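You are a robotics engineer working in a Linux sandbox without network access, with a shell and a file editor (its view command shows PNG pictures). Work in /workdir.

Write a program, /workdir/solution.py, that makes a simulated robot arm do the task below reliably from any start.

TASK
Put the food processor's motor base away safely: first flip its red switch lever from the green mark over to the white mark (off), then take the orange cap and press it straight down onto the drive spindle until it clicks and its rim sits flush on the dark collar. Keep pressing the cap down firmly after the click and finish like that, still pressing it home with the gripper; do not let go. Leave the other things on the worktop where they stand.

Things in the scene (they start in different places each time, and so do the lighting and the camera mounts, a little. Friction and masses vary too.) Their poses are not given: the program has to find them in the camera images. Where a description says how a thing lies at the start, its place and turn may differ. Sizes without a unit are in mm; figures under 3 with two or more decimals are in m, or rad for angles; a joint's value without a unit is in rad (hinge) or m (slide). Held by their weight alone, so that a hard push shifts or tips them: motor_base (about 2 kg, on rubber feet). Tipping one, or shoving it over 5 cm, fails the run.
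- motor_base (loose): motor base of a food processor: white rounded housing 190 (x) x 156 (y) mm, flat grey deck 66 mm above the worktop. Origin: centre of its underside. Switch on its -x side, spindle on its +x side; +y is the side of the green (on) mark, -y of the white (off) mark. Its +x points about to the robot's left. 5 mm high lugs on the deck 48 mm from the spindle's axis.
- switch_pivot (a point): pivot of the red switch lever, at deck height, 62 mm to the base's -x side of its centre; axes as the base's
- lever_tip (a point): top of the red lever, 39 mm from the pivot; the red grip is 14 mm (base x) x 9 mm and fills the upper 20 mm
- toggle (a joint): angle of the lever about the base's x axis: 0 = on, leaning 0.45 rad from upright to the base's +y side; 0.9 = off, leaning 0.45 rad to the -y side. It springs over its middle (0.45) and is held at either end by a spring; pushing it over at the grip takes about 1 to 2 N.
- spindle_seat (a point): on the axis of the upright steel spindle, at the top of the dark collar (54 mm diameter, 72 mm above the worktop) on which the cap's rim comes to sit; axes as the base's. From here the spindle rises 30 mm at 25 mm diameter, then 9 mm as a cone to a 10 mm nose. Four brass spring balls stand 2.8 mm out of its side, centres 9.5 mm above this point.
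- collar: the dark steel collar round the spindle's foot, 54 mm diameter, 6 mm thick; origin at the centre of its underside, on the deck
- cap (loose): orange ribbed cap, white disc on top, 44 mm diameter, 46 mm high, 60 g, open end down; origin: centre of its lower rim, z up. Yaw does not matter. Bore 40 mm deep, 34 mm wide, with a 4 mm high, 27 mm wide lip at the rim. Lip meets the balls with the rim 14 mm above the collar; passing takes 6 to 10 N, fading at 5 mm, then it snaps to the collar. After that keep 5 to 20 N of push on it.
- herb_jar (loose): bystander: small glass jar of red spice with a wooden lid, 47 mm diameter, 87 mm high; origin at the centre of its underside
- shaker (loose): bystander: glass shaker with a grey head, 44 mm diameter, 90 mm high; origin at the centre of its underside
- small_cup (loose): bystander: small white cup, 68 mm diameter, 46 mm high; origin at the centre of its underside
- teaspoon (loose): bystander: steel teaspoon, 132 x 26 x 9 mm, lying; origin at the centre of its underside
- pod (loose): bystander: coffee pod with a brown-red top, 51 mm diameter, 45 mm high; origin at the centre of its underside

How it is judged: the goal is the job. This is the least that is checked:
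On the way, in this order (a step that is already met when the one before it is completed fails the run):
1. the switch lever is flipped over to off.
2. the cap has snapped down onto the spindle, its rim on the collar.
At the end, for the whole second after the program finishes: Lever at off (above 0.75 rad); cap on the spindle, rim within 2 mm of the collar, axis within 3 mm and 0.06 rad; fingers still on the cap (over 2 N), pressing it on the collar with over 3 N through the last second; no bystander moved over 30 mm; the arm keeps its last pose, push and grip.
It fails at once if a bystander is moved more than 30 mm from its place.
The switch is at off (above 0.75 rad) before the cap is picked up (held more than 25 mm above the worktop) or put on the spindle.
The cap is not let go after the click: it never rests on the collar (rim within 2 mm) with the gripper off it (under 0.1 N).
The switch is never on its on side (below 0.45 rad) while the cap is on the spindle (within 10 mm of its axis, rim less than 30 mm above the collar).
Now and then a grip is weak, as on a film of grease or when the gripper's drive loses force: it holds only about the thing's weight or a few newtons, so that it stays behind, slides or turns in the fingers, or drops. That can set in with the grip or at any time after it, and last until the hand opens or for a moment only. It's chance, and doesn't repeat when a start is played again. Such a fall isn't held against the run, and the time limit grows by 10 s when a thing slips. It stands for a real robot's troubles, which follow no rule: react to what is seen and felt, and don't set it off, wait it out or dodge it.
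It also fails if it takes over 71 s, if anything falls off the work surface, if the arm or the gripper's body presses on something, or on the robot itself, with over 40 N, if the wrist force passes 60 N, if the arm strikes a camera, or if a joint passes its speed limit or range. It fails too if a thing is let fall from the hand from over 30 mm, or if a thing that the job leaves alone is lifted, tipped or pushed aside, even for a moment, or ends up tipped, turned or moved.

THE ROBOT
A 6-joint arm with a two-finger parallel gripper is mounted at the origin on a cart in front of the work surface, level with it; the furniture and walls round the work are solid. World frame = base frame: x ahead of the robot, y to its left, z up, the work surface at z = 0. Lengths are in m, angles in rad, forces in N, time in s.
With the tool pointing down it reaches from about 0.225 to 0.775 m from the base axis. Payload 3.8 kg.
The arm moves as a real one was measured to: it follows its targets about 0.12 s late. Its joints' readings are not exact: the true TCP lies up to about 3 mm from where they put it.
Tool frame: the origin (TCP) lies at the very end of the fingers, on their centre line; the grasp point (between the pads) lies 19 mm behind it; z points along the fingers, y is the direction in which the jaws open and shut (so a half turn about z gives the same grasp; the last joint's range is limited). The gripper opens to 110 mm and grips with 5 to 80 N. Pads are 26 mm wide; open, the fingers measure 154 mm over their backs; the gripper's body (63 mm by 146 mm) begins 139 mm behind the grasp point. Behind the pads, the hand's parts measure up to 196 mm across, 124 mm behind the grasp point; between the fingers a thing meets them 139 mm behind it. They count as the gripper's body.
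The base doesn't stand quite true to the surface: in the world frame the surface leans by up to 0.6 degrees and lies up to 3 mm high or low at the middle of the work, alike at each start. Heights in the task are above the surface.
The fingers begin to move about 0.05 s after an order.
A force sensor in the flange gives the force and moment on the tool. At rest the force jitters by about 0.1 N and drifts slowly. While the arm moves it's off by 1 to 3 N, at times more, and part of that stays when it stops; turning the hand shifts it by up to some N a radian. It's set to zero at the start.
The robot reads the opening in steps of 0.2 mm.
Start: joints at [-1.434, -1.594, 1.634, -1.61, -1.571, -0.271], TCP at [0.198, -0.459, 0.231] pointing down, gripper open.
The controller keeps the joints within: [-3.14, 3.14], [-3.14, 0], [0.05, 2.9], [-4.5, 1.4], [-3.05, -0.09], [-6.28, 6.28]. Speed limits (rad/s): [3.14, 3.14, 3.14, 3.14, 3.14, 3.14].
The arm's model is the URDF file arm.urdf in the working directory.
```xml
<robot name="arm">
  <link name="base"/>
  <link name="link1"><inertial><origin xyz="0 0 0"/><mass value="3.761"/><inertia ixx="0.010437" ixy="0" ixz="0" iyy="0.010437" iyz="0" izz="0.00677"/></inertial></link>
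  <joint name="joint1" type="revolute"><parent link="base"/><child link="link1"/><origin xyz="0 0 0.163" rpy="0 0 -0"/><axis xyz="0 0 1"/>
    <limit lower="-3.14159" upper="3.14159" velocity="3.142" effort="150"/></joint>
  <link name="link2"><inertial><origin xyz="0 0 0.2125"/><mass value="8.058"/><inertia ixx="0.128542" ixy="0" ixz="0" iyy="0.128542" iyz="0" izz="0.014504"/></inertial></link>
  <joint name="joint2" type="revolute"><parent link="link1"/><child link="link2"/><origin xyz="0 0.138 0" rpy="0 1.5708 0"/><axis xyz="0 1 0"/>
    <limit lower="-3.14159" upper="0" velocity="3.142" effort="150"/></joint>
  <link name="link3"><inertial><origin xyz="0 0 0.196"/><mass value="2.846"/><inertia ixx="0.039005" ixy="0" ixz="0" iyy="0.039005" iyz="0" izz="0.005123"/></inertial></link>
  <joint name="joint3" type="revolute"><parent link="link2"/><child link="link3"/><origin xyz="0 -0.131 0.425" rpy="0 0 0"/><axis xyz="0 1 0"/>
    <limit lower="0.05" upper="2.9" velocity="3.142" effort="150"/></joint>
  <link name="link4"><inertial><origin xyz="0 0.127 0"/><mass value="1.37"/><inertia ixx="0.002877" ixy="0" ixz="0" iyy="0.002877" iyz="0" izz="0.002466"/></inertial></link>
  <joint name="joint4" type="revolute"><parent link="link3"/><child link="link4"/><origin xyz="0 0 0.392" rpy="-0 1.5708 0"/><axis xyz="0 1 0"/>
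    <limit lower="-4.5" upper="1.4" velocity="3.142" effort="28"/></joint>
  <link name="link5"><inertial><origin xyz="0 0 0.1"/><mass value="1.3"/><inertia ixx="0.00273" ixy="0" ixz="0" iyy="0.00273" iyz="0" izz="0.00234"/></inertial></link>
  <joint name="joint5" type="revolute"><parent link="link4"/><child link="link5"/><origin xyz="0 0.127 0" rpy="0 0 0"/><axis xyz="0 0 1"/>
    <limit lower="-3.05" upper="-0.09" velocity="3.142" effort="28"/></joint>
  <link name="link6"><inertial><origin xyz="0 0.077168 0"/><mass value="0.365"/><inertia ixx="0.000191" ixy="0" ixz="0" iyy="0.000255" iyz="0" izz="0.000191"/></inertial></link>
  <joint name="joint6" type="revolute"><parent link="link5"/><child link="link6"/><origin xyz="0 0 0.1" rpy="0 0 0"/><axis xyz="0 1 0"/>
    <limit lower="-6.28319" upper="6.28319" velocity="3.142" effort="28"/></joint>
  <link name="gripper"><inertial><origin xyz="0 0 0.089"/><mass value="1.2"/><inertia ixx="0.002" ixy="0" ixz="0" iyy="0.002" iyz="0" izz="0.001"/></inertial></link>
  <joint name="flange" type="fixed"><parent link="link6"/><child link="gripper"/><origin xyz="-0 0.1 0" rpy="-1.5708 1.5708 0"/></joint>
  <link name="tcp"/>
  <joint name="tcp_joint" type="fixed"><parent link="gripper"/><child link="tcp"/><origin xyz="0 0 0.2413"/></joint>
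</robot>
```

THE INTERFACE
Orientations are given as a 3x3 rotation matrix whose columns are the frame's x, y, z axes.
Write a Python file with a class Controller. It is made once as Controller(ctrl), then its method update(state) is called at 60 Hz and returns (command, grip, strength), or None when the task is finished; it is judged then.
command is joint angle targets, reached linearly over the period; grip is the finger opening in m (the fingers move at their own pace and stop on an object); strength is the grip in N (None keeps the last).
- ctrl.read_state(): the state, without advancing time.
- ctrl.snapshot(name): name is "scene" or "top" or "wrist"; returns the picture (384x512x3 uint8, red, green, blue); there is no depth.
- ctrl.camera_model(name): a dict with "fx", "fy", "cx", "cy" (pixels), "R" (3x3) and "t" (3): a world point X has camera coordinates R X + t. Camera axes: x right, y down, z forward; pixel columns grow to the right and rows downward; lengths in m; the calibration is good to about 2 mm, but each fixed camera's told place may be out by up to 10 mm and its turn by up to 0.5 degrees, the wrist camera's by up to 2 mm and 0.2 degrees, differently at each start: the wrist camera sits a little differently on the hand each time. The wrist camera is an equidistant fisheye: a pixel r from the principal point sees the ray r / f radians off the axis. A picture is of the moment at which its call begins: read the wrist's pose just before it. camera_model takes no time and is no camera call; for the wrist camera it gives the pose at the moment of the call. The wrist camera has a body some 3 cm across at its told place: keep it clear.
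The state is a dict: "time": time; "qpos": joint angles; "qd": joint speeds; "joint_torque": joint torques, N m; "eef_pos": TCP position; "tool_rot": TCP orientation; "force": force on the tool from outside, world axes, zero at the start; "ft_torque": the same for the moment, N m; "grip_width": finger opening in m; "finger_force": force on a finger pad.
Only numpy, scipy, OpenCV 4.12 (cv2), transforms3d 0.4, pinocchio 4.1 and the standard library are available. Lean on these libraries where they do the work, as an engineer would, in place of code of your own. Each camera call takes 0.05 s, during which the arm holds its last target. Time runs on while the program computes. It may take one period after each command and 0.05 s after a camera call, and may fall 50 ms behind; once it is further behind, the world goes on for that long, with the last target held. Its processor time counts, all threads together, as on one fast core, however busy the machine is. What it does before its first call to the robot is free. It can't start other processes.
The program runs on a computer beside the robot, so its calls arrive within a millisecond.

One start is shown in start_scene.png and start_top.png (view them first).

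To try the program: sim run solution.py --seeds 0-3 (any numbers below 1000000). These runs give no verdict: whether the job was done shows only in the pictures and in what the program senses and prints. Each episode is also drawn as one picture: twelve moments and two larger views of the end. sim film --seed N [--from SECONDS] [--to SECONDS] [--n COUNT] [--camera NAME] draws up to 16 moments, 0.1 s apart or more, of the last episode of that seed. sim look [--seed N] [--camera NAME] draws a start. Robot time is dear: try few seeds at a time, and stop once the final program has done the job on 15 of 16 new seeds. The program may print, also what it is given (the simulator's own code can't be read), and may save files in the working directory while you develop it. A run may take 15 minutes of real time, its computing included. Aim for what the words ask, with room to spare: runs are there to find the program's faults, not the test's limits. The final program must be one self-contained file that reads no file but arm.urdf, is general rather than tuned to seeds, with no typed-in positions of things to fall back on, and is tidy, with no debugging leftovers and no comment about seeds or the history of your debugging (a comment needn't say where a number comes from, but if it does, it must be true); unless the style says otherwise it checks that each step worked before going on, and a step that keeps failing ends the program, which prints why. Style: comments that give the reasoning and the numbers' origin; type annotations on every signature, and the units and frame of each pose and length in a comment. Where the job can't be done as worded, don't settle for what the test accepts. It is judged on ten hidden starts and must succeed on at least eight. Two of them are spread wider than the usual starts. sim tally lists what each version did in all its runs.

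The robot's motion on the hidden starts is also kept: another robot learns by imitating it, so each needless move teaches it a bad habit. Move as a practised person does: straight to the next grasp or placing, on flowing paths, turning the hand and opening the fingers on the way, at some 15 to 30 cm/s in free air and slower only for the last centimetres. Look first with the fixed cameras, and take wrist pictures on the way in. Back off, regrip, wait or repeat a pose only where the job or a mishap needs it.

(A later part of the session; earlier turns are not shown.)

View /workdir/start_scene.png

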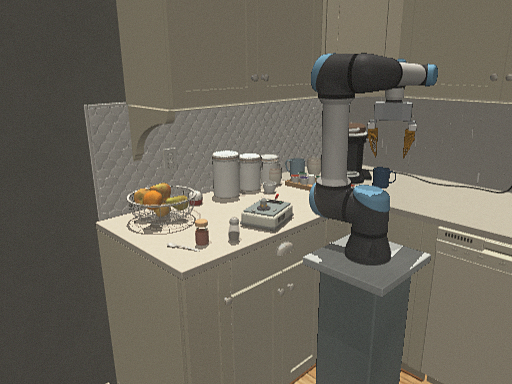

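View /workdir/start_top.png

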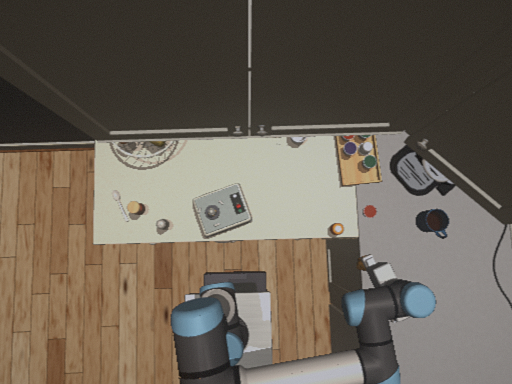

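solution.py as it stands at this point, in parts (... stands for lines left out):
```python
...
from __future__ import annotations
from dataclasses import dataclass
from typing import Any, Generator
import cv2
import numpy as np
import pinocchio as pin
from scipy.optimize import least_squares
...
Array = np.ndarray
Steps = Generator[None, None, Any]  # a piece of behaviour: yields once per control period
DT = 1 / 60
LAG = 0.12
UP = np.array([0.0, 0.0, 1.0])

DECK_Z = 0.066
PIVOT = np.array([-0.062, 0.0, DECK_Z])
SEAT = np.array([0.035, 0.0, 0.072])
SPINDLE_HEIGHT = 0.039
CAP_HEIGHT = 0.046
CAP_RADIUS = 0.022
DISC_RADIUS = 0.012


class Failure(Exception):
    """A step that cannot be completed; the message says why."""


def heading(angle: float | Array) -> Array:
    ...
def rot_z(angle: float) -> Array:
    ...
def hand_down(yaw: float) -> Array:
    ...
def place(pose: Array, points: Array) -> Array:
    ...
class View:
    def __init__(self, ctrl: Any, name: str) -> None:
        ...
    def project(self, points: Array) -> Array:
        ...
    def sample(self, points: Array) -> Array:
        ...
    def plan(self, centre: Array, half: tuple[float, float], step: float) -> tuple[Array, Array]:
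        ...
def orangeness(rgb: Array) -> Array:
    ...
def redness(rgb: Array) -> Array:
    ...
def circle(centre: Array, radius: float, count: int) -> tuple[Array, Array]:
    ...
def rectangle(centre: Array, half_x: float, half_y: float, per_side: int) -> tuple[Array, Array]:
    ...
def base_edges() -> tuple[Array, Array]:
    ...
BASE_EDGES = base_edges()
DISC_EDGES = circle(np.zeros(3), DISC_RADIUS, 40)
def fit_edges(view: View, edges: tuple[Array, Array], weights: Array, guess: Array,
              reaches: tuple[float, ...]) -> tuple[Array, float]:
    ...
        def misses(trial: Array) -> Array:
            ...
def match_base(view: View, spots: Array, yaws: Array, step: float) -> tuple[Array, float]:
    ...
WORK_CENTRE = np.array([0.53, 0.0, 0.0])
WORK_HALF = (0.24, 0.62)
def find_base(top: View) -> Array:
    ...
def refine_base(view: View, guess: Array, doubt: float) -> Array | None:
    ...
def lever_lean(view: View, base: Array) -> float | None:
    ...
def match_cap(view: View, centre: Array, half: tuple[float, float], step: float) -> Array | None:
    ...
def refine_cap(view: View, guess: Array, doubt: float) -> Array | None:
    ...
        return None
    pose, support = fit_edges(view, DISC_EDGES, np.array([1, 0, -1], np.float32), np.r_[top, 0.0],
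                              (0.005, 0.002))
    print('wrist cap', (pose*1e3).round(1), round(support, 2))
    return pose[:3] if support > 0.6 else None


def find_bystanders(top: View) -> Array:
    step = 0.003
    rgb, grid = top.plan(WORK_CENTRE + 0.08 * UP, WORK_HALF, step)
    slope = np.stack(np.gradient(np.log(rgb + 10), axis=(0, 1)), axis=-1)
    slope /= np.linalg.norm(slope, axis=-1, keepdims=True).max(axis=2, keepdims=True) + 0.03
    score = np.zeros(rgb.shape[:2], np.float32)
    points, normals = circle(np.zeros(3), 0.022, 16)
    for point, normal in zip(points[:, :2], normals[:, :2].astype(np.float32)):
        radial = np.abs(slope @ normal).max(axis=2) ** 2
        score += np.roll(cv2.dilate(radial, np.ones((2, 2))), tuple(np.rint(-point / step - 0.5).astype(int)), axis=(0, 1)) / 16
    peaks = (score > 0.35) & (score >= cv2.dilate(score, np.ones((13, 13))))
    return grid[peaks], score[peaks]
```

```bash
cd /workdir; python3 - <<'E'
s=open('solution.py').read()
s=s.replace('DISC_RADIUS = 0.012','DISC_RADIUS = 0.0123')
s=s[:s.index('def find_bystanders')]+'''def find_bystanders(top: View, spot: Array) -> Array:
    step = 0.003
    rgb, grid = top.plan(np.r_[spot[:2], 0.08], (0.15, 0.15), step)
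    slope = np.stack(np.gradient(np.log(rgb + 10), axis=(0, 1)), axis=-1)
    slope /= np.linalg.norm(slope, axis=-1, keepdims=True).max(axis=2, keepdims=True) + 0.03
    score = np.zeros(rgb.shape[:2])
    points, normals = circle(np.zeros(3), 0.022, 16)
    for point, normal in zip(points[:, :2], normals[:, :2]):
        radial = cv2.dilate(np.abs(slope @ normal).max(axis=2) ** 2, np.ones((2, 2)))
        score += np.roll(radial, tuple(np.rint(-point / step - 0.5).astype(int)), axis=(0, 1))
    score /= len(points)
    found = grid[(score > 0.58) & (score >= cv2.dilate(score, np.ones((13, 13))))]
    return found[np.linalg.norm((found - spot)[:, :2], axis=1) > 0.04]


def grasp_yaw(cap: Array, bystanders: Array, base: Array, preferred: float) -> float:
    outline = place(base, rectangle(np.zeros(3), 0.095, 0.078, 15)[0])
    obstacles = np.vstack([bystanders, outline]) - cap
    radii = np.r_[np.full(len(bystanders), 0.024), np.zeros(len(outline))]
    yaws = np.pi + np.radians(np.arange(-90, 91, 5))
    beyond_x = np.abs(heading(yaws) @ obstacles.T) - 0.015
    beyond_y = np.abs(heading(yaws + np.pi / 2) @ obstacles.T) - 0.055
    room = (np.hypot(np.maximum(beyond_x, 0), np.maximum(beyond_y, 0)) - radii).min(axis=1)
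    k = np.argmax(np.minimum(room, 0.025) - 0.004 * np.abs(yaws - preferred))
    print('yaw', np.degrees(yaws[k]), 'room', room[k].round(3))
    return float(yaws[k])


@dataclass
class Stroke:
    shift: Array
    turn: Array
    start: float
    ramp: float
    end: float

    def progress(self, time: float) -> float:
        def run_up(t: float) -> float:
            x = min(max(t, 0.0), self.ramp)
            return x / 2 - self.ramp / (2 * np.pi) * np.sin(np.pi * x / self.ramp) + max(t - self.ramp, 0.0)

        brake = self.end - self.ramp
        return (run_up(time - self.start) - run_up(time - brake)) / (brake - self.start)


class Arm:
    def __init__(self) -> None:
        self.model = pin.buildModelFromUrdf("arm.urdf")
        self.data = self.model.createData()
        self.tcp = self.model.getFrameId("tcp")
        self.clock = 0.0
        self.strokes: list[Stroke] = []

    def start_at(self, joints: Array) -> None:
        self.joints = np.array(joints)
        pin.framesForwardKinematics(self.model, self.data, self.joints)
        self.pos = self.data.oMf[self.tcp].translation.copy()
        self.rot = self.data.oMf[self.tcp].rotation.copy()

    def pose_at(self, time: float) -> tuple[Array, Array]:
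        pos, rot = self.pos, self.rot
        for stroke in self.strokes:
            done = 1.0 if time >= stroke.end else stroke.progress(time)
            pos, rot = pos + done * stroke.shift, pin.exp3(done * stroke.turn) @ rot
        return pos, rot

    @property
    def goal(self) -> Array:
        return self.pose_at(np.inf)[0]

    def move(self, pos: Array, rot: Array | None = None, speed: float = 0.28) -> Stroke:
        goal, goal_rot = self.pose_at(np.inf)
        turn = np.zeros(3) if rot is None else pin.log3(rot @ goal_rot.T)
        distance, angle = np.linalg.norm(pos - goal), np.linalg.norm(turn)
        ramp = np.clip(np.sqrt(max(min(distance, speed ** 2 / 0.6) / 0.6, angle / 3)), 0.15, 0.45)
        cruise = max(distance / speed, angle / 1.2, ramp)
        self.strokes.append(Stroke(pos - goal, turn, self.clock, ramp, self.clock + cruise + ramp))
        return self.strokes[-1]

    def move_over(self, point: Array, rot: Array | None = None) -> Stroke:
        return self.move(np.r_[point[:2], self.goal[2]], rot)

    def move_to_height(self, z: float, speed: float = 0.25) -> Stroke:
        return self.move(np.r_[self.goal[:2], z], speed=speed)

    def halt(self) -> None:
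        self.pos, self.rot = self.pose_at(self.clock)
        self.strokes = []

    def step(self) -> Array:
        self.clock += DT
        if all(stroke.end <= self.clock for stroke in self.strokes):
            self.halt()
        pos, rot = self.pose_at(self.clock)
        for _ in range(2):
            pin.framesForwardKinematics(self.model, self.data, self.joints)
            error = pin.log6(self.data.oMf[self.tcp].actInv(pin.SE3(rot, pos))).vector
            jacobian = pin.computeFrameJacobian(self.model, self.data, self.joints, self.tcp)
            self.joints = self.joints + np.linalg.solve(jacobian, error)
        return self.joints


TRAVEL_Z = 0.14
GRASP_DEPTH = 0.031
OPENING = 0.062


class Controller:
    def __init__(self, ctrl: Any) -> None:
        self.ctrl = ctrl
        self.arm = Arm()
        self.state = ctrl.read_state()
        self.arm.start_at(self.state["qpos"])
        self.opening, self.strength = 0.11, 20.0
        self.forces: list[Array] = []
        self.steps = self.job()

    def update(self, state: dict) -> tuple[Array, float, float] | None:
        self.state = state
        self.forces.append(np.array(state["force"]))
        try:
            next(self.steps)
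        except StopIteration:
            return None
        except Failure as failure:
            print(f"Stopped: {failure}")
            return None
        return self.arm.step(), self.opening, self.strength

    def until(self, time: float) -> Steps:
        while self.arm.clock < time:
            yield

    def look(self) -> Steps:
        self.arm.clock += 1.5 * DT
        yield
        view = View(self.ctrl, "wrist")
        self.arm.clock += 1.5 * DT
        return view

    def job(self) -> Steps:
        top = View(self.ctrl, "top")
        self.base = rough_base = find_base(top)
        cap = match_cap(top, WORK_CENTRE + CAP_HEIGHT * UP, WORK_HALF, 0.003)
        bystanders = find_bystanders(top, cap)
        yaw = grasp_yaw(cap, bystanders, self.base, self.base[3] + np.pi / 2)
        yield from self.switch_off()
        cap = cap + (self.base - rough_base)[:3]
        yield from self.take_cap(cap, yaw)
        yield from self.carry()
        yield from self.press()

    def switch_off(self) -> Steps:
        arm = self.arm
        self.opening = 0.0
        before, after = PIVOT + [0.0, 0.043, 0.024], PIVOT + [0.0, 0.010, 0.024]
        travel = arm.move(np.r_[place(self.base, before)[:2], TRAVEL_Z], hand_down(self.base[3] + np.pi / 2))
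        yield from self.until(travel.end - 0.5)
        self.base = refine_base((yield from self.look()), self.base, 0.03)
        arm.move_over(place(self.base, before), hand_down(self.base[3] + np.pi / 2))
        yield from self.until(travel.end - 0.2)
        down = arm.move_to_height(place(self.base, before)[2])
        yield from self.until(down.start + 0.25)
        self.base = refine_base((yield from self.look()), self.base, 0.006)
        arm.move(place(self.base, before))
        yield from self.until(down.end - 0.12)
        push = arm.move(place(self.base, after), speed=0.08)
        yield from self.until(push.end)
        up = arm.move_to_height(TRAVEL_Z)
        yield from self.until(up.start + 0.2)
        print('lever', lever_lean((yield from self.look()), self.base))
        yield from self.until(up.end - 0.3)

    def take_cap(self, cap: Array, yaw: float) -> Steps:
        arm = self.arm
        self.opening = OPENING
        travel = arm.move_over(cap, hand_down(yaw))
        yield from self.until(travel.end - 0.5)
        cap = refine_cap((yield from self.look()), cap, 0.025)
        arm.move_over(cap)
        yield from self.until(travel.end - 0.3)
        down = arm.move_to_height(cap[2] - GRASP_DEPTH, 0.2)
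        yield from self.until(down.start + 0.4)
        cap = refine_cap((yield from self.look()), cap, 0.008)
        arm.move(cap - GRASP_DEPTH * UP)
        yield from self.until(down.end + 0.05)
        self.opening, self.strength = 0.03, 60.0
        yield from self.until(arm.clock + 0.3)
        view = yield from self.look()
        self.held = view.hand.actInv(refine_cap(view, cap, 0.005))
        print('held', (self.held*1e3).round(1), self.state['grip_width'], self.state['finger_force'])

    def cap_in_hand(self, view: View) -> Array | None:
        top = refine_cap(view, view.hand.act(self.held), 0.01)
        print('held', None if top is None else (view.hand.actInv(top)*1e3).round(1))
        return None if top is None else view.hand.actInv(top)

    def seated_tcp(self) -> Array:
        return place(self.base, SEAT) + CAP_HEIGHT * UP - self.arm.pose_at(np.inf)[1] @ self.held

    def carry(self) -> Steps:
        arm = self.arm
        up = arm.move_to_height(TRAVEL_Z + self.base[2])
        yield from self.until(up.end - 0.42)
        self.cap_in_hand((yield from self.look()))
        travel = arm.move_over(self.seated_tcp())
        yield from self.until(travel.end - 0.3)
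        view = yield from self.look()
        self.cap_in_hand(view)
        self.base = refine_base(view, self.base, 0.006)
        arm.move_over(self.seated_tcp())
        yield from self.until(travel.end+0.1)
        view = yield from self.look()
        self.cap_in_hand(view)
        refine_base(view, self.base, 0.006)

    def press(self) -> Steps:
        arm = self.arm
        seat = self.seated_tcp()
        print('seat', seat)
        yield from self.until(arm.clock + 0.3)
        tare = np.mean(self.forces[-12:], axis=0)
        for i in range(500):
            f = self.forces[-1] - tare
            h = arm.pos[2] - seat[2]
            v = 0.04 if h > 0.018 else 0.012 if h > 0.003 else 0.003
            if h < 0.003 and f[2] > 10 or f[2] > 25 or h < -0.006:
                break
            arm.pos = arm.pos - v * DT * UP
            yield
        yield from self.until(arm.clock + 2.0)
        self.cap_in_hand((yield from self.look()))
'''
open('solution.py','w').write(s)
E
cat > dev/wrap.py <<'E'

# ---- dev logging ----
import pickle as _pk, time as _tm
_Inner = Controller
class _Rec:
    def __init__(s, c): s.c=c; s.pics=[]
    def read_state(s): s.st=s.c.read_state(); return s.st
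    def camera_model(s,n): s.m=s.c.camera_model(n); return s.m
    def snapshot(s,n):
        im=s.c.snapshot(n); s.pics.append((s.st,s.m,im,n)); return im
class Controller(_Inner):
    def __init__(s, ctrl):
        s.rec=_Rec(ctrl); s.log=[]; super().__init__(s.rec)
    def update(s, st):
        try: r=super().update(st)
        except Exception:
            import traceback; print(traceback.format_exc()); r=None
        s.log.append((st,s.arm.pose_at(s.arm.clock)[0].copy(),s.opening))
        if r is None:
            n='dev/log_%d.pkl'%(_tm.time()*10%1e6); print('LOG',n,'t',round(st['time'],2)); _pk.dump((s.rec.pics,s.log),open(n,'wb'))
        return r
E
cat > dev/go.sh <<'E'
#!/bin/bash
cat solution.py $2 dev/wrap.py > dev/cur.py; sim run dev/cur.py --seeds $1
E
cat > dev/show.py <<'E'
import sys,pickle,glob,os,cv2,numpy as np
f=sys.argv[1] if sys.argv[1]!='-' else max(glob.glob('dev/log_*'),key=os.path.getmtime)
P,L=pickle.load(open(f,'rb'));t0,t1,k=float(sys.argv[2]),float(sys.argv[3]),int(sys.argv[4])
np.set_printoptions(suppress=True,linewidth=200)
for st,p,o in [l for l in L if t0<=l[0]['time']<=t1][::k]: print('%.2f'%st['time'],(p*1e3).round(1),(st['eef_pos']*1e3).round(2),st['force'].round(1),'%.1f %.1f %.1f'%(o*1e3,st['grip_width']*1e3,st['finger_force']))
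ims=[cv2.putText(np.ascontiguousarray(p[2][...,::-1]),'%.2f'%p[0]['time'],(5,20),0,.7,(255,0,0),2) for p in P]; ims+=[ims[0]*0]*(-len(ims)%4)
cv2.imwrite('m.png',np.vstack([np.hstack(ims[i:i+4]) for i in range(0,len(ims),4)]))
E
chmod +x dev/go.sh; dev/go.sh 0; python3 dev/show.py - 1.5 99 4
```

View /workdir/m.png

```text
seed 0: ran (16.29 s, 0.07 s of it while the program computed)
  peaks (forces smoothed over 0.04 s; joint_speed as a share of its limit): {'wrist_N': 18.39, 'joint_speed': 0.22}
  printed:
    top base [ 0.5062 -0.1357  0.      1.2217] 0.76 865
    cap score 0.43
    yaw 160.0 room 0.048
    wrist base [ 502.2 -131.1    3.4 1205.3] 0.75 0.76
    wrist base [ 503.1 -132.1    2.6 1203.9] 0.74 0.89
    lever -0.375
    cap score 0.38
    wrist cap [521.1 262.8  49.3  -0.7] 0.88
    cap score 0.43
    wrist cap [521.6 262.7  45.1  -0. ] 0.97
    cap score 0.45
    wrist cap [521.5 262.8  45.5   0. ] 1.0
    held [  0.2   0.  -31.3] 0.04136 59.99972125526873
    cap score 0.45
    wrist cap [521.8 262.8  98.8  -0. ] 1.0
    held [ -0.    0.  -31.7]
    cap score 0.45
    wrist cap [516.8 -52.1 174.   -0. ] 1.0
    held [  0.1   0.  -31.5]
    wrist base [ 505.2 -133.1    2.8 1204.6] 0.75 0.81
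    cap score 0.45
    wrist cap [517.5 -99.9 174.    0. ] 1.0
    held [  0.1   0.1 -31.5]
    wrist base [ 504.6 -133.4    3.9 1201.3] 0.71 0.71
    seat [ 0.51788854 -0.10054732  0.0895251 ]
    cap score 0.45
    wrist cap [ 518.  -100.8  119.9    0. ] 1.0
    held [ -0.5   0.1 -32.5]
    LOG dev/log_220202.pkl t 14.94
seed 0 drawn, picture: /workdir/pics/film_3_0.png
1 run
1.54 [ 415.3 -212.5  150.8] [ 392.96 -238.66  159.32] [-3.7  3.1 -0.9] 0.0 0.4 0.0
1.61 [ 425.  -199.4  146.9] [ 403.89 -226.08  155.21] [-5.9  0.7  1.2] 0.0 0.4 0.0
1.68 [ 431.6 -187.4  143.8] [ 415.06 -212.61  150.91] [-5.8 -1.7 -0.3] 0.0 0.4 0.0
1.74 [ 435.8 -179.   141.6] [ 424.14 -199.55  147.09] [-5.  -0.2 -0.1] 0.0 0.4 0.0
1.81 [ 438.7 -175.   139.9] [ 430.69 -188.39  144.06] [-6.2  0.5 -1.2] 0.0 0.4 0.0
1.88 [ 439.8 -173.7  136.3] [ 435.18 -180.64  141.84] [-5.8 -0.2  0.1] 0.0 0.4 0.0
1.94 [ 439.9 -173.6  129. ] [ 438.02 -176.42  139.34] [-5.1 -0.6  0.4] 0.0 0.4 0.0
2.01 [ 439.9 -173.6  118.7] [ 439.43 -174.71  134.82] [-5.9 -1.3  1.2] 0.0 0.4 0.0
2.12 [ 439.9 -173.6  101.1] [ 439.91 -173.8   119.77] [-8.  -0.7 -1. ] 0.0 0.4 0.0
2.19 [ 440.1 -173.9   95.2] [ 440.04 -173.78  110.54] [-7.3 -1.3 -0.4] 0.0 0.4 0.0
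2.26 [ 441.2 -174.6   92.9] [ 439.96 -173.7   102.08] [-6.4 -0.8 -0.3] 0.0 0.4 0.0
2.33 [ 445.1 -176.2   92.6] [ 440.27 -173.92   96.51] [-7.1 -0.5 -0.7] 0.0 0.4 0.0
2.39 [ 450.1 -178.2   92.6] [ 442.22 -174.89   94.  ] [-7.7 -1.4 -1.3] 0.0 0.4 0.0
2.46 [ 455.  -180.1   92.6] [ 445.89 -176.43   93.04] [-7.2 -1.  -0.6] 0.0 0.4 0.0
2.52 [ 460.  -182.    92.6] [ 450.45 -178.27   92.79] [-9.3 -0.9  1. ] 0.0 0.4 1.4
2.59 [ 465.  -183.9   92.6] [ 454.99 -180.04   92.58] [-10.4  -0.1   1.7] 0.0 0.4 1.6
2.66 [ 469.6 -185.7   92.6] [ 460.04 -182.01   92.6 ] [-8.3 -0.6  0.9] 0.0 0.4 0.9
2.73 [ 471.5 -186.4   92.6] [ 465.01 -183.91   92.64] [-6.5 -0.7 -1.2] 0.0 0.4 0.2
2.79 [ 471.5 -186.4   92.6] [ 468.73 -185.37   92.56] [-5.9 -1.2 -0.6] 0.0 0.4 0.0
2.86 [ 471.5 -186.4   94.2] [ 470.53 -186.07   92.6 ] [-6.6 -1.6 -0.1] 0.0 0.4 0.0
2.92 [ 471.5 -186.4   99.4] [ 471.1  -186.23   93.06] [-6.  -1.5 -1. ] 0.0 0.4 0.0
2.99 [ 471.5 -186.4  112.4] [ 471.24 -186.22   95.49] [-6.8 -2.  -1.4] 0.0 0.4 0.0
3.11 [ 471.6 -186.1  127.3] [ 471.49 -186.39  107.55] [-5.6 -0.3 -2. ] 62.0 0.4 0.0
3.17 [ 471.8 -183.8  135.2] [ 471.48 -186.28  117.09] [-7.  -1.8 -1.2] 62.0 14.7 0.0
3.24 [ 472.5 -178.2  139.2] [ 471.81 -185.49  126.77] [-6.3 -2.5  1. ] 62.0 39.4 0.0
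3.31 [ 473.7 -168.4  140. ] [ 472.29 -182.6   133.96] [-6.1 -3.4  0.5] 62.0 56.3 0.0
3.38 [ 475.5 -154.6  140. ] [ 473.08 -176.39  137.83] [-7.5 -3.7  0.2] 62.0 60.5 0.0
3.44 [ 477.5 -137.6  140. ] [ 474.24 -166.25  139.28] [-7.1 -2.9  1. ] 62.0 61.6 0.0
3.51 [ 479.8 -119.3  140. ] [ 475.92 -152.44  139.72] [-5.9 -2.  -1.2] 62.0 61.8 0.0
3.58 [ 482.1 -100.7  140. ] [ 478.04 -136.04  139.92] [-6.3 -2.8 -0.3] 62.0 62.0 0.0
3.64 [484.4 -82.2 140. ] [ 480.26 -118.22  139.98] [-7.9 -2.  -2.1] 62.0 62.0 0.0
3.71 [486.7 -63.7 140. ] [482.56 -99.96 140.02] [-6.9 -3.  -0. ] 62.0 62.0 0.0
3.77 [488.9 -45.1 140. ] [484.82 -81.52 140.02] [-6.4 -2.5  0.7] 62.0 62.0 0.0
3.84 [491.2 -26.6 140. ] [487.13 -63.02 140.02] [-5.7 -1.2  0.5] 62.0 62.0 0.0
3.91 [493.5  -8.1 140. ] [489.39 -44.47 140.03] [-5.6 -1.4 -1. ] 62.0 62.0 0.0
3.98 [495.8  10.4 140. ] [491.68 -25.97 140.02] [-7.2 -1.9 -0.3] 62.0 62.0 0.0
4.04 [498.1  29.  140. ] [493.99  -7.49 140.05] [-6.8 -1.8  1. ] 62.0 62.0 0.0
4.11 [500.4  47.5 140. ] [496.26  11.05 139.96] [-5.8 -2.1  0.6] 62.0 62.0 0.0
4.17 [502.7  66.  140. ] [498.56  29.57 140.02] [-6.7 -3.2  0.2] 62.0 62.0 0.0
4.24 [504.9  84.5 140. ] [500.83  48.06 140.05] [-6.3 -2.5  0.9] 62.0 62.0 0.0
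4.31 [507.2 103.1 140. ] [503.13  66.58 140.08] [-6.6 -1.4 -0.8] 62.0 62.0 0.0
4.38 [509.5 121.6 140. ] [505.39  85.12 140.06] [-8.1 -0.1 -0.1] 62.0 62.0 0.0
4.44 [511.8 140.1 140. ] [507.68 103.6  140.08] [-6.7 -2.  -0.2] 62.0 62.0 0.0
4.51 [514.1 158.6 140. ] [509.99 122.08 140.11] [-6.2 -1.5 -0.9] 62.0 62.0 0.0
4.58 [516.4 177.2 140. ] [512.25 140.6  140.09] [-6.6 -1.2 -1. ] 62.0 62.0 0.0
4.64 [520.3 209.5 140. ] [514.54 159.13 140.12] [-5.3 -1.5 -0.4] 62.0 62.0 0.0
4.76 [521.8 227.  140. ] [518.46 191.25 140.11] [-7.5 -3.6  0.1] 62.0 62.0 0.0
4.83 [521.4 241.8 140. ] [520.5  209.35 140.11] [-6.  -1.2 -1.3] 62.0 62.0 0.0
4.89 [520.5 252.7 139.2] [521.41 226.36 140.06] [-5.9 -1.1  0.6] 62.0 62.0 0.0
4.96 [520.6 259.3 135.5] [521.21 240.59 139.73] [-6.5 -0.4  0.8] 62.0 62.0 0.0
5.03 [521.  262.2 127.8] [520.95 251.12 138.11] [-6.5 -0.4  0.5] 62.0 62.0 0.0
5.09 [521.1 262.8 116.5] [521.08 257.77 133.82] [-7.3 -0.3  0.2] 62.0 62.0 0.0
5.16 [521.1 262.8 103.3] [521.28 261.11 125.91] [-8.3 -1.8 -0.6] 62.0 62.0 0.0
5.22 [521.1 262.8  90. ] [521.34 262.36 115.02] [-5.4 -2.5  0.7] 62.0 62.0 0.0
5.34 [521.1 262.8  66.5] [521.1  262.81  92.17] [-7.5 -1.6 -1.5] 62.0 62.0 0.0
5.41 [521.2 262.8  52.1] [521.37 262.9   79.74] [-7.5 -0.2 -0.8] 62.0 62.0 0.0
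5.47 [521.5 262.8  37.3] [521.42 262.92  65.84] [-7.1 -1.5  0.7] 62.0 62.0 0.0
5.54 [521.6 262.7  25.3] [521.56 262.83  51.36] [-6.8 -1.1  1.1] 62.0 62.0 0.0
5.61 [521.6 262.7  18. ] [521.55 262.76  37.55] [-6.6 -0.7 -0.4] 62.0 62.0 0.0
5.67 [521.6 262.7  14.7] [521.39 262.67  26.53] [-5.8 -1.4 -0.5] 62.0 62.0 0.0
5.74 [521.6 262.7  14.1] [521.32 262.64  19.45] [-6.2 -1.9 -0.2] 62.0 62.0 0.0
5.81 [521.6 262.7  14.1] [521.41 262.65  15.97] [-6.4 -1.1 -0.5] 62.0 62.0 0.0
5.88 [521.6 262.7  14.1] [521.45 262.69  14.65] [-6.6 -1.6  0. ] 30.0 62.0 0.0
5.94 [521.6 262.7  14.1] [521.51 262.71  14.21] [-6.5 -1.3 -0.1] 30.0 47.7 0.0
6.01 [521.6 262.7  14.1] [521.63 262.73  14.22] [-7.4 -1.4  1.4] 30.0 41.4 60.0
6.08 [521.6 262.7  14.1] [521.65 262.72  14.19] [-7.3 -1.6  1.5] 30.0 41.4 60.0
6.14 [521.6 262.7  14.1] [521.59 262.76  14.16] [-7.2 -1.5  1.4] 30.0 41.4 60.0
6.26 [521.6 262.7  14.4] [521.65 262.72  14.16] [-7.2 -1.4  1.3] 30.0 41.4 60.0
6.33 [521.6 262.7  16.8] [521.61 262.72  14.23] [-6.9 -1.6 -0.6] 30.0 41.4 60.0
6.39 [521.6 262.7  22.6] [521.44 262.68  15.05] [-6.7 -1.6 -1.5] 30.0 41.4 60.0
6.46 [521.6 262.7  32.4] [521.31 262.62  18.04] [-6.9 -1.6 -2.5] 30.0 41.4 60.0
6.53 [521.6 262.7  46. ] [521.29 262.63  24.35] [-7.6 -2.5 -2.7] 30.0 41.4 60.0
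6.59 [521.6 262.7  62. ] [521.3  262.61  34.29] [-7.3 -1.9 -3.2] 30.0 41.4 60.0
6.66 [521.6 262.7  78.7] [521.46 262.67  47.6 ] [-4.8 -1.3 -1.9] 30.0 41.4 60.0
6.72 [521.6 262.7 101.5] [521.66 262.74  63.02] [-5.8 -1.7 -0.4] 30.0 41.4 60.0
6.84 [521.6 262.4 121.7] [522.14 262.85  91.92] [-5.7 -1.9 -0.8] 30.0 41.4 60.0
6.91 [521.6 260.1 132.4] [521.88 262.69 106.9 ] [-7.9 -0.4  0.6] 30.0 41.4 60.0
6.97 [521.5 254.5 139. ] [522.02 261.79 120.71] [-6.6 -0.6  1. ] 30.0 41.4 60.0
7.04 [521.3 244.6 142. ] [521.97 258.82 131.08] [-6.7 -0.7  1. ] 30.0 41.4 60.0
7.11 [521.1 230.6 142.6] [521.83 252.49 137.57] [-7.1  1.1  0.9] 30.0 41.4 60.0
7.17 [520.8 213.6 142.6] [521.55 242.33 140.78] [-7.4  1.   0.6] 30.0 41.4 60.0
7.24 [520.5 195.1 142.6] [521.31 228.46 142.01] [-6.3  0.6 -1.6] 30.0 41.4 60.0
7.31 [520.2 176.4 142.6] [521.06 211.89 142.37] [-6.4 -0.2 -0.5] 30.0 41.4 60.0
7.38 [519.9 157.7 142.6] [520.76 193.94 142.48] [-5.9 -0.7 -0.8] 30.0 41.4 60.0
7.44 [519.6 139.1 142.6] [520.52 175.47 142.55] [-7.7  0.7 -1.4] 30.0 41.4 60.0
7.51 [519.3 120.4 142.6] [520.26 156.91 142.58] [-7.3 -0.5 -1.2] 30.0 41.4 60.0
7.58 [519.  101.7 142.6] [519.94 138.27 142.56] [-5.9 -0.6 -2.3] 30.0 41.4 60.0
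7.64 [518.7  83.1 142.6] [519.62 119.62 142.58] [-7.3 -1.7 -1.3] 30.0 41.4 60.0
7.71 [518.4  64.4 142.6] [519.34 100.98 142.54] [-7.2  0.2 -1. ] 30.0 41.4 60.0
7.78 [518.1  45.8 142.6] [519.03  82.32 142.52] [-7.1 -0.7 -0.8] 30.0 41.4 60.0
7.84 [517.9  27.1 142.6] [518.76  63.62 142.57] [-6.1 -0.7 -0.3] 30.0 41.4 60.0
7.91 [517.6   8.4 142.6] [518.46  44.98 142.55] [-7.2  1.1  0.7] 30.0 41.4 60.0
7.97 [517.3 -10.2 142.6] [518.16  26.34 142.54] [-7.8 -1.4 -1.1] 30.0 41.4 60.0
8.04 [517.  -28.9 142.6] [517.86   7.72 142.54] [-7.2 -0.9 -1.4] 30.0 41.4 60.0
8.11 [516.7 -47.5 142.6] [517.55 -10.93 142.51] [-7.  -1.4  0.3] 30.0 41.4 60.0
8.18 [516.4 -64.9 142.6] [517.24 -29.56 142.51] [-8.  -0.2 -0.5] 30.0 41.4 60.0
8.24 [516.1 -83.9 142.6] [516.95 -47.76 142.54] [-6.5 -1.5 -0.1] 30.0 41.4 60.0
8.36 [516.  -95.2 142.6] [516.38 -75.27 142.47] [-7.3 -3.1 -0.6] 30.0 41.4 60.0
8.43 [516.6 -99.  142.6] [516.17 -86.11 142.47] [-7.1 -3.  -0.1] 30.0 41.4 60.0
8.49 [ 517.5 -100.3  142.6] [516.27 -93.59 142.45] [-7.  -2.2 -0.3] 30.0 41.4 60.0
8.56 [ 517.9 -100.5  142.6] [516.82 -97.75 142.47] [-6.7 -2.2 -0.7] 30.0 41.4 60.0
8.62 [ 517.9 -100.5  142.6] [517.34 -99.58 142.42] [-6.6 -2.3 -1.2] 30.0 41.4 60.0
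8.74 [ 517.9 -100.5  142.6] [ 517.76 -100.42  142.48] [-6.8 -1.4 -0.7] 30.0 41.4 60.0
8.81 [ 517.9 -100.5  142.6] [ 517.82 -100.5   142.49] [-6.8 -1.3 -0.7] 30.0 41.4 60.0
8.88 [ 517.9 -100.5  142.6] [ 517.83 -100.49  142.47] [-6.9 -1.4 -1.1] 30.0 41.4 60.0
8.94 [ 517.9 -100.5  142.6] [ 517.83 -100.54  142.48] [-6.7 -1.2 -0.9] 30.0 41.4 60.0
9.01 [ 517.9 -100.5  141.9] [ 517.82 -100.54  142.49] [-6.9 -1.1 -0.8] 30.0 41.4 60.0
9.07 [ 517.9 -100.5  139.2] [ 517.91 -100.52  142.37] [-6.9 -1.4 -0.1] 30.0 41.4 60.0
9.14 [ 517.9 -100.5  136.6] [ 517.92 -100.55  141.02] [-6.6 -1.1  0.1] 30.0 41.4 60.0
9.21 [ 517.9 -100.5  133.9] [ 517.93 -100.56  138.88] [-7.3 -2.1 -0.9] 30.0 41.4 60.0
9.28 [ 517.9 -100.5  131.2] [ 517.87 -100.56  136.34] [-6.7 -1.2  0.1] 30.0 41.4 60.0
9.34 [ 517.9 -100.5  128.6] [ 517.85 -100.5   133.69] [-6.2 -1.1 -0.5] 30.0 41.4 60.0
9.41 [ 517.9 -100.5  125.9] [ 517.89 -100.52  131.05] [-7.1 -1.4  0.2] 30.0 41.4 60.0
9.47 [ 517.9 -100.5  123.2] [ 517.88 -100.52  128.45] [-6.6 -1.8 -0.2] 30.0 41.4 60.0
9.54 [ 517.9 -100.5  120.6] [ 517.86 -100.54  125.75] [-6.4 -1.5 -1.3] 30.0 41.4 60.0
9.61 [ 517.9 -100.5  117.9] [ 517.86 -100.54  123.05] [-5.9 -1.8  0.4] 30.0 41.4 60.0
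9.68 [ 517.9 -100.5  115.2] [ 517.84 -100.54  120.4 ] [-6.5 -2.2  0.2] 30.0 41.4 60.0
9.74 [ 517.9 -100.5  112.6] [ 517.76 -100.59  117.76] [-11.5  -1.6   6. ] 30.0 41.4 60.0
9.81 [ 517.9 -100.5  109.9] [ 517.8  -100.84  115.73] [-15.4  -0.7  21. ] 30.0 41.4 60.0
9.88 [ 517.9 -100.5  107.2] [ 517.26 -100.72  112.52] [-13.3  -1.8   0.8] 30.0 41.4 60.0
9.94 [ 517.9 -100.5  106.4] [ 517.19 -100.67  109.63] [-12.3  -1.8   0.3] 30.0 41.4 60.0
10.01 [ 517.9 -100.5  105.6] [ 517.21 -100.65  107.59] [-12.1  -2.1   0. ] 30.0 41.4 60.0
10.07 [ 517.9 -100.5  104.8] [ 517.21 -100.64  106.31] [-12.1  -1.9   0.8] 30.0 41.4 60.0
10.14 [ 517.9 -100.5  104. ] [ 517.2  -100.64  105.37] [-11.9  -1.7   0.6] 30.0 41.4 60.0
10.21 [ 517.9 -100.5  103.2] [ 517.25 -100.67  104.55] [-12.2  -1.9   0.7] 30.0 41.4 60.0
10.28 [ 517.9 -100.5  102.4] [ 517.23 -100.65  103.7 ] [-12.2  -2.6   1. ] 30.0 41.4 60.0
10.34 [ 517.9 -100.5  101.6] [ 517.25 -100.64  102.92] [-11.9  -2.4   0.7] 30.0 41.4 60.0
10.41 [ 517.9 -100.5  100.8] [ 517.22 -100.64  102.12] [-12.3  -2.    1.1] 30.0 41.4 60.0
10.47 [ 517.9 -100.5  100. ] [ 517.21 -100.63  101.3 ] [-11.7  -2.2   1.1] 30.0 41.4 60.0
10.54 [ 517.9 -100.5   99.2] [ 517.27 -100.72  100.61] [-12.1  -2.2   3.5] 30.0 41.4 60.0
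10.61 [ 517.9 -100.5   98.4] [ 517.31 -100.8    99.93] [-13.3  -2.5   5.6] 30.0 41.4 60.0
10.68 [ 517.9 -100.5   97.6] [ 517.36 -100.77   99.27] [-13.9  -1.8   8.3] 30.0 41.4 60.0
10.74 [ 517.9 -100.5   96.8] [ 517.39 -100.83   98.59] [-14.8  -2.2  10.4] 30.0 41.4 60.0
10.81 [ 517.9 -100.5   96. ] [ 517.4  -100.87   97.92] [-16.1  -2.   12.6] 30.0 41.4 60.0
10.88 [ 517.9 -100.5   95.2] [ 517.32 -100.89   97.19] [-16.9  -1.8  12.1] 30.0 41.4 60.0
10.94 [ 517.9 -100.5   94.4] [ 517.11 -100.93   96.26] [-17.5  -2.2   7. ] 30.0 41.4 60.0
11.01 [ 517.9 -100.5   93.6] [ 516.84 -100.78   95.03] [-16.4  -2.6   2.6] 30.0 41.4 60.0
11.07 [ 517.9 -100.5   92.8] [ 516.74 -100.8    94.06] [-15.8  -3.3   0.2] 30.0 41.4 60.0
11.14 [ 517.9 -100.5   92.3] [ 516.78 -100.73   93.11] [-15.6  -3.2  -0.4] 30.0 41.4 60.0
11.21 [ 517.9 -100.5   92.1] [ 516.78 -100.67   92.31] [-14.5  -2.8  -2.5] 30.0 41.4 60.0
11.28 [ 517.9 -100.5   91.9] [ 516.77 -100.65   91.81] [-14.   -3.4  -3.7] 30.0 41.4 60.0
11.34 [ 517.9 -100.5   91.7] [ 516.81 -100.66   91.53] [-13.1  -3.   -4.3] 30.0 41.4 60.0
11.41 [ 517.9 -100.5   91.5] [ 516.88 -100.69   91.32] [-13.2  -3.3  -2.5] 30.0 41.4 60.0
11.47 [ 517.9 -100.5   91.3] [ 516.87 -100.66   91.11] [-12.6  -3.1  -3.9] 30.0 41.4 60.0
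11.54 [ 517.9 -100.5   91.1] [ 516.92 -100.63   90.9 ] [-12.4  -3.   -3.7] 30.0 41.4 60.0
11.61 [ 517.9 -100.5   90.9] [ 516.94 -100.58   90.68] [-12.2  -2.9  -3.7] 30.0 41.4 60.0
11.68 [ 517.9 -100.5   90.7] [ 516.99 -100.59   90.5 ] [-12.   -3.   -3.5] 30.0 41.4 60.0
11.74 [ 517.9 -100.5   90.5] [ 517.01 -100.54   90.3 ] [-11.5  -2.6  -3.5] 30.0 41.4 60.0
11.81 [ 517.9 -100.5   90.3] [ 517.07 -100.56   90.18] [-11.5  -2.3  -3.1] 30.0 41.4 60.0
11.88 [ 517.9 -100.5   90.1] [ 517.09 -100.54   89.98] [-11.3  -2.5  -3.3] 30.0 41.4 60.0
11.94 [ 517.9 -100.5   89.9] [ 517.17 -100.54   89.83] [-10.6  -2.1  -3. ] 30.0 41.4 60.0
12.01 [ 517.9 -100.5   89.7] [ 517.15 -100.59   89.62] [-10.6  -2.7  -3. ] 30.0 41.4 60.0
12.07 [ 517.9 -100.5   89.5] [ 517.21 -100.61   89.47] [-10.7  -2.2  -2.7] 30.0 41.4 60.0
12.14 [ 517.9 -100.5   89.3] [ 517.27 -100.58   89.32] [-10.6  -2.4  -2.6] 30.0 41.4 60.0
12.21 [ 517.9 -100.5   89.1] [ 517.21 -100.6    89.05] [-10.9  -2.5  -2.1] 30.0 41.4 60.0
12.28 [ 517.9 -100.5   88.9] [ 517.19 -100.59   88.88] [-10.7  -2.3  -2. ] 30.0 41.4 60.0
12.34 [ 517.9 -100.5   88.7] [ 517.25 -100.56   88.72] [-10.7  -2.1  -1.5] 30.0 41.4 60.0
12.41 [ 517.9 -100.5   88.5] [ 517.23 -100.57   88.51] [-11.2  -1.8  -1.3] 30.0 41.4 60.0
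12.47 [ 517.9 -100.5   88.3] [ 517.27 -100.58   88.38] [-11.2  -1.7  -0.5] 30.0 41.4 60.0
12.54 [ 517.9 -100.5   88.1] [ 517.29 -100.58   88.2 ] [-10.9  -1.8  -0.6] 30.0 41.4 60.0
12.61 [ 517.9 -100.5   87.9] [ 517.32 -100.6    88.04] [-11.   -1.8  -0.1] 30.0 41.4 60.0
12.68 [ 517.9 -100.5   87.7] [ 517.31 -100.61   87.84] [-11.  -2.   0.] 30.0 41.4 60.0
12.74 [ 517.9 -100.5   87.5] [ 517.31 -100.6    87.69] [-11.9  -1.6   2.9] 30.0 41.4 60.0
12.81 [ 517.9 -100.5   87.3] [ 517.31 -100.64   87.59] [-12.8  -0.6   5.3] 30.0 41.4 60.0
12.88 [ 517.9 -100.5   87.1] [ 517.36 -100.63   87.54] [-14.3  -0.4   7.7] 30.0 41.4 60.0
12.94 [ 517.9 -100.5   87. ] [ 517.39 -100.65   87.47] [-15.3  -0.3  10.1] 30.0 41.4 60.0
13.01 [ 517.9 -100.5   87. ] [ 517.42 -100.64   87.43] [-15.8  -0.2  12. ] 30.0 41.4 60.0
13.07 [ 517.9 -100.5   87. ] [ 517.4  -100.69   87.42] [-16.1   0.1  12.1] 30.0 41.4 60.0
13.14 [ 517.9 -100.5   87. ] [ 517.42 -100.68   87.45] [-16.1   0.1  12.5] 30.0 41.4 60.0
13.21 [ 517.9 -100.5   87. ] [ 517.42 -100.67   87.47] [-16.3   0.1  12.4] 30.0 41.4 60.0
13.28 [ 517.9 -100.5   87. ] [ 517.42 -100.71   87.43] [-16.3   0.1  12.2] 30.0 41.4 60.0
13.34 [ 517.9 -100.5   87. ] [ 517.42 -100.64   87.41] [-16.4   0.3  12.5] 30.0 41.4 60.0
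13.41 [ 517.9 -100.5   87. ] [ 517.44 -100.7    87.47] [-16.4  -0.1  12.4] 30.0 41.4 60.0
13.47 [ 517.9 -100.5   87. ] [ 517.43 -100.67   87.46] [-16.4  -0.   12.3] 30.0 41.4 60.0
13.54 [ 517.9 -100.5   87. ] [ 517.44 -100.67   87.44] [-16.5  -0.1  12.5] 30.0 41.4 60.0
13.61 [ 517.9 -100.5   87. ] [ 517.43 -100.69   87.44] [-16.2   0.3  12.6] 30.0 41.4 60.0
13.68 [ 517.9 -100.5   87. ] [ 517.45 -100.68   87.47] [-16.4   0.2  12.4] 30.0 41.4 60.0
13.74 [ 517.9 -100.5   87. ] [ 517.4  -100.68   87.43] [-16.2   0.   12.5] 30.0 41.4 60.0
13.81 [ 517.9 -100.5   87. ] [ 517.43 -100.64   87.41] [-16.6   0.2  12.4] 30.0 41.4 60.0
13.88 [ 517.9 -100.5   87. ] [ 517.42 -100.66   87.45] [-16.4   0.1  12.6] 30.0 41.4 60.0
13.94 [ 517.9 -100.5   87. ] [ 517.42 -100.68   87.43] [-16.4   0.1  12.5] 30.0 41.4 60.0
14.01 [ 517.9 -100.5   87. ] [ 517.43 -100.68   87.45] [-16.5   0.2  12.5] 30.0 41.4 60.0
14.07 [ 517.9 -100.5   87. ] [ 517.44 -100.65   87.45] [-16.3   0.1  12.3] 30.0 41.4 60.0
14.14 [ 517.9 -100.5   87. ] [ 517.44 -100.7    87.47] [-16.2   0.1  12.1] 30.0 41.4 60.0
14.21 [ 517.9 -100.5   87. ] [ 517.41 -100.62   87.41] [-16.3   0.1  12.7] 30.0 41.4 60.0
14.28 [ 517.9 -100.5   87. ] [ 517.43 -100.7    87.43] [-16.3   0.1  12.5] 30.0 41.4 60.0
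14.34 [ 517.9 -100.5   87. ] [ 517.43 -100.66   87.45] [-16.5   0.1  12.5] 30.0 41.4 60.0
14.41 [ 517.9 -100.5   87. ] [ 517.42 -100.63   87.43] [-16.5   0.2  12.5] 30.0 41.4 60.0
14.47 [ 517.9 -100.5   87. ] [ 517.43 -100.69   87.43] [-16.3   0.1  12.5] 30.0 41.4 60.0
14.54 [ 517.9 -100.5   87. ] [ 517.42 -100.69   87.43] [-16.4   0.   12.4] 30.0 41.4 60.0
14.61 [ 517.9 -100.5   87. ] [ 517.4  -100.67   87.4 ] [-16.4   0.1  12.5] 30.0 41.4 60.0
14.68 [ 517.9 -100.5   87. ] [ 517.4  -100.7    87.44] [-16.3   0.1  12.4] 30.0 41.4 60.0
14.74 [ 517.9 -100.5   87. ] [ 517.42 -100.7    87.43] [-16.3   0.1  12.2] 30.0 41.4 60.0
14.81 [ 517.9 -100.5   87. ] [ 517.44 -100.67   87.46] [-16.1   0.2  12.4] 30.0 41.4 60.0
14.88 [ 517.9 -100.5   87. ] [ 517.43 -100.7    87.43] [-16.4   0.1  12.5] 30.0 41.4 60.0
14.94 [ 517.9 -100.5   87. ] [ 517.42 -100.68   87.42] [-16.5  -0.1  12.4] 30.0 41.4 60.0
```

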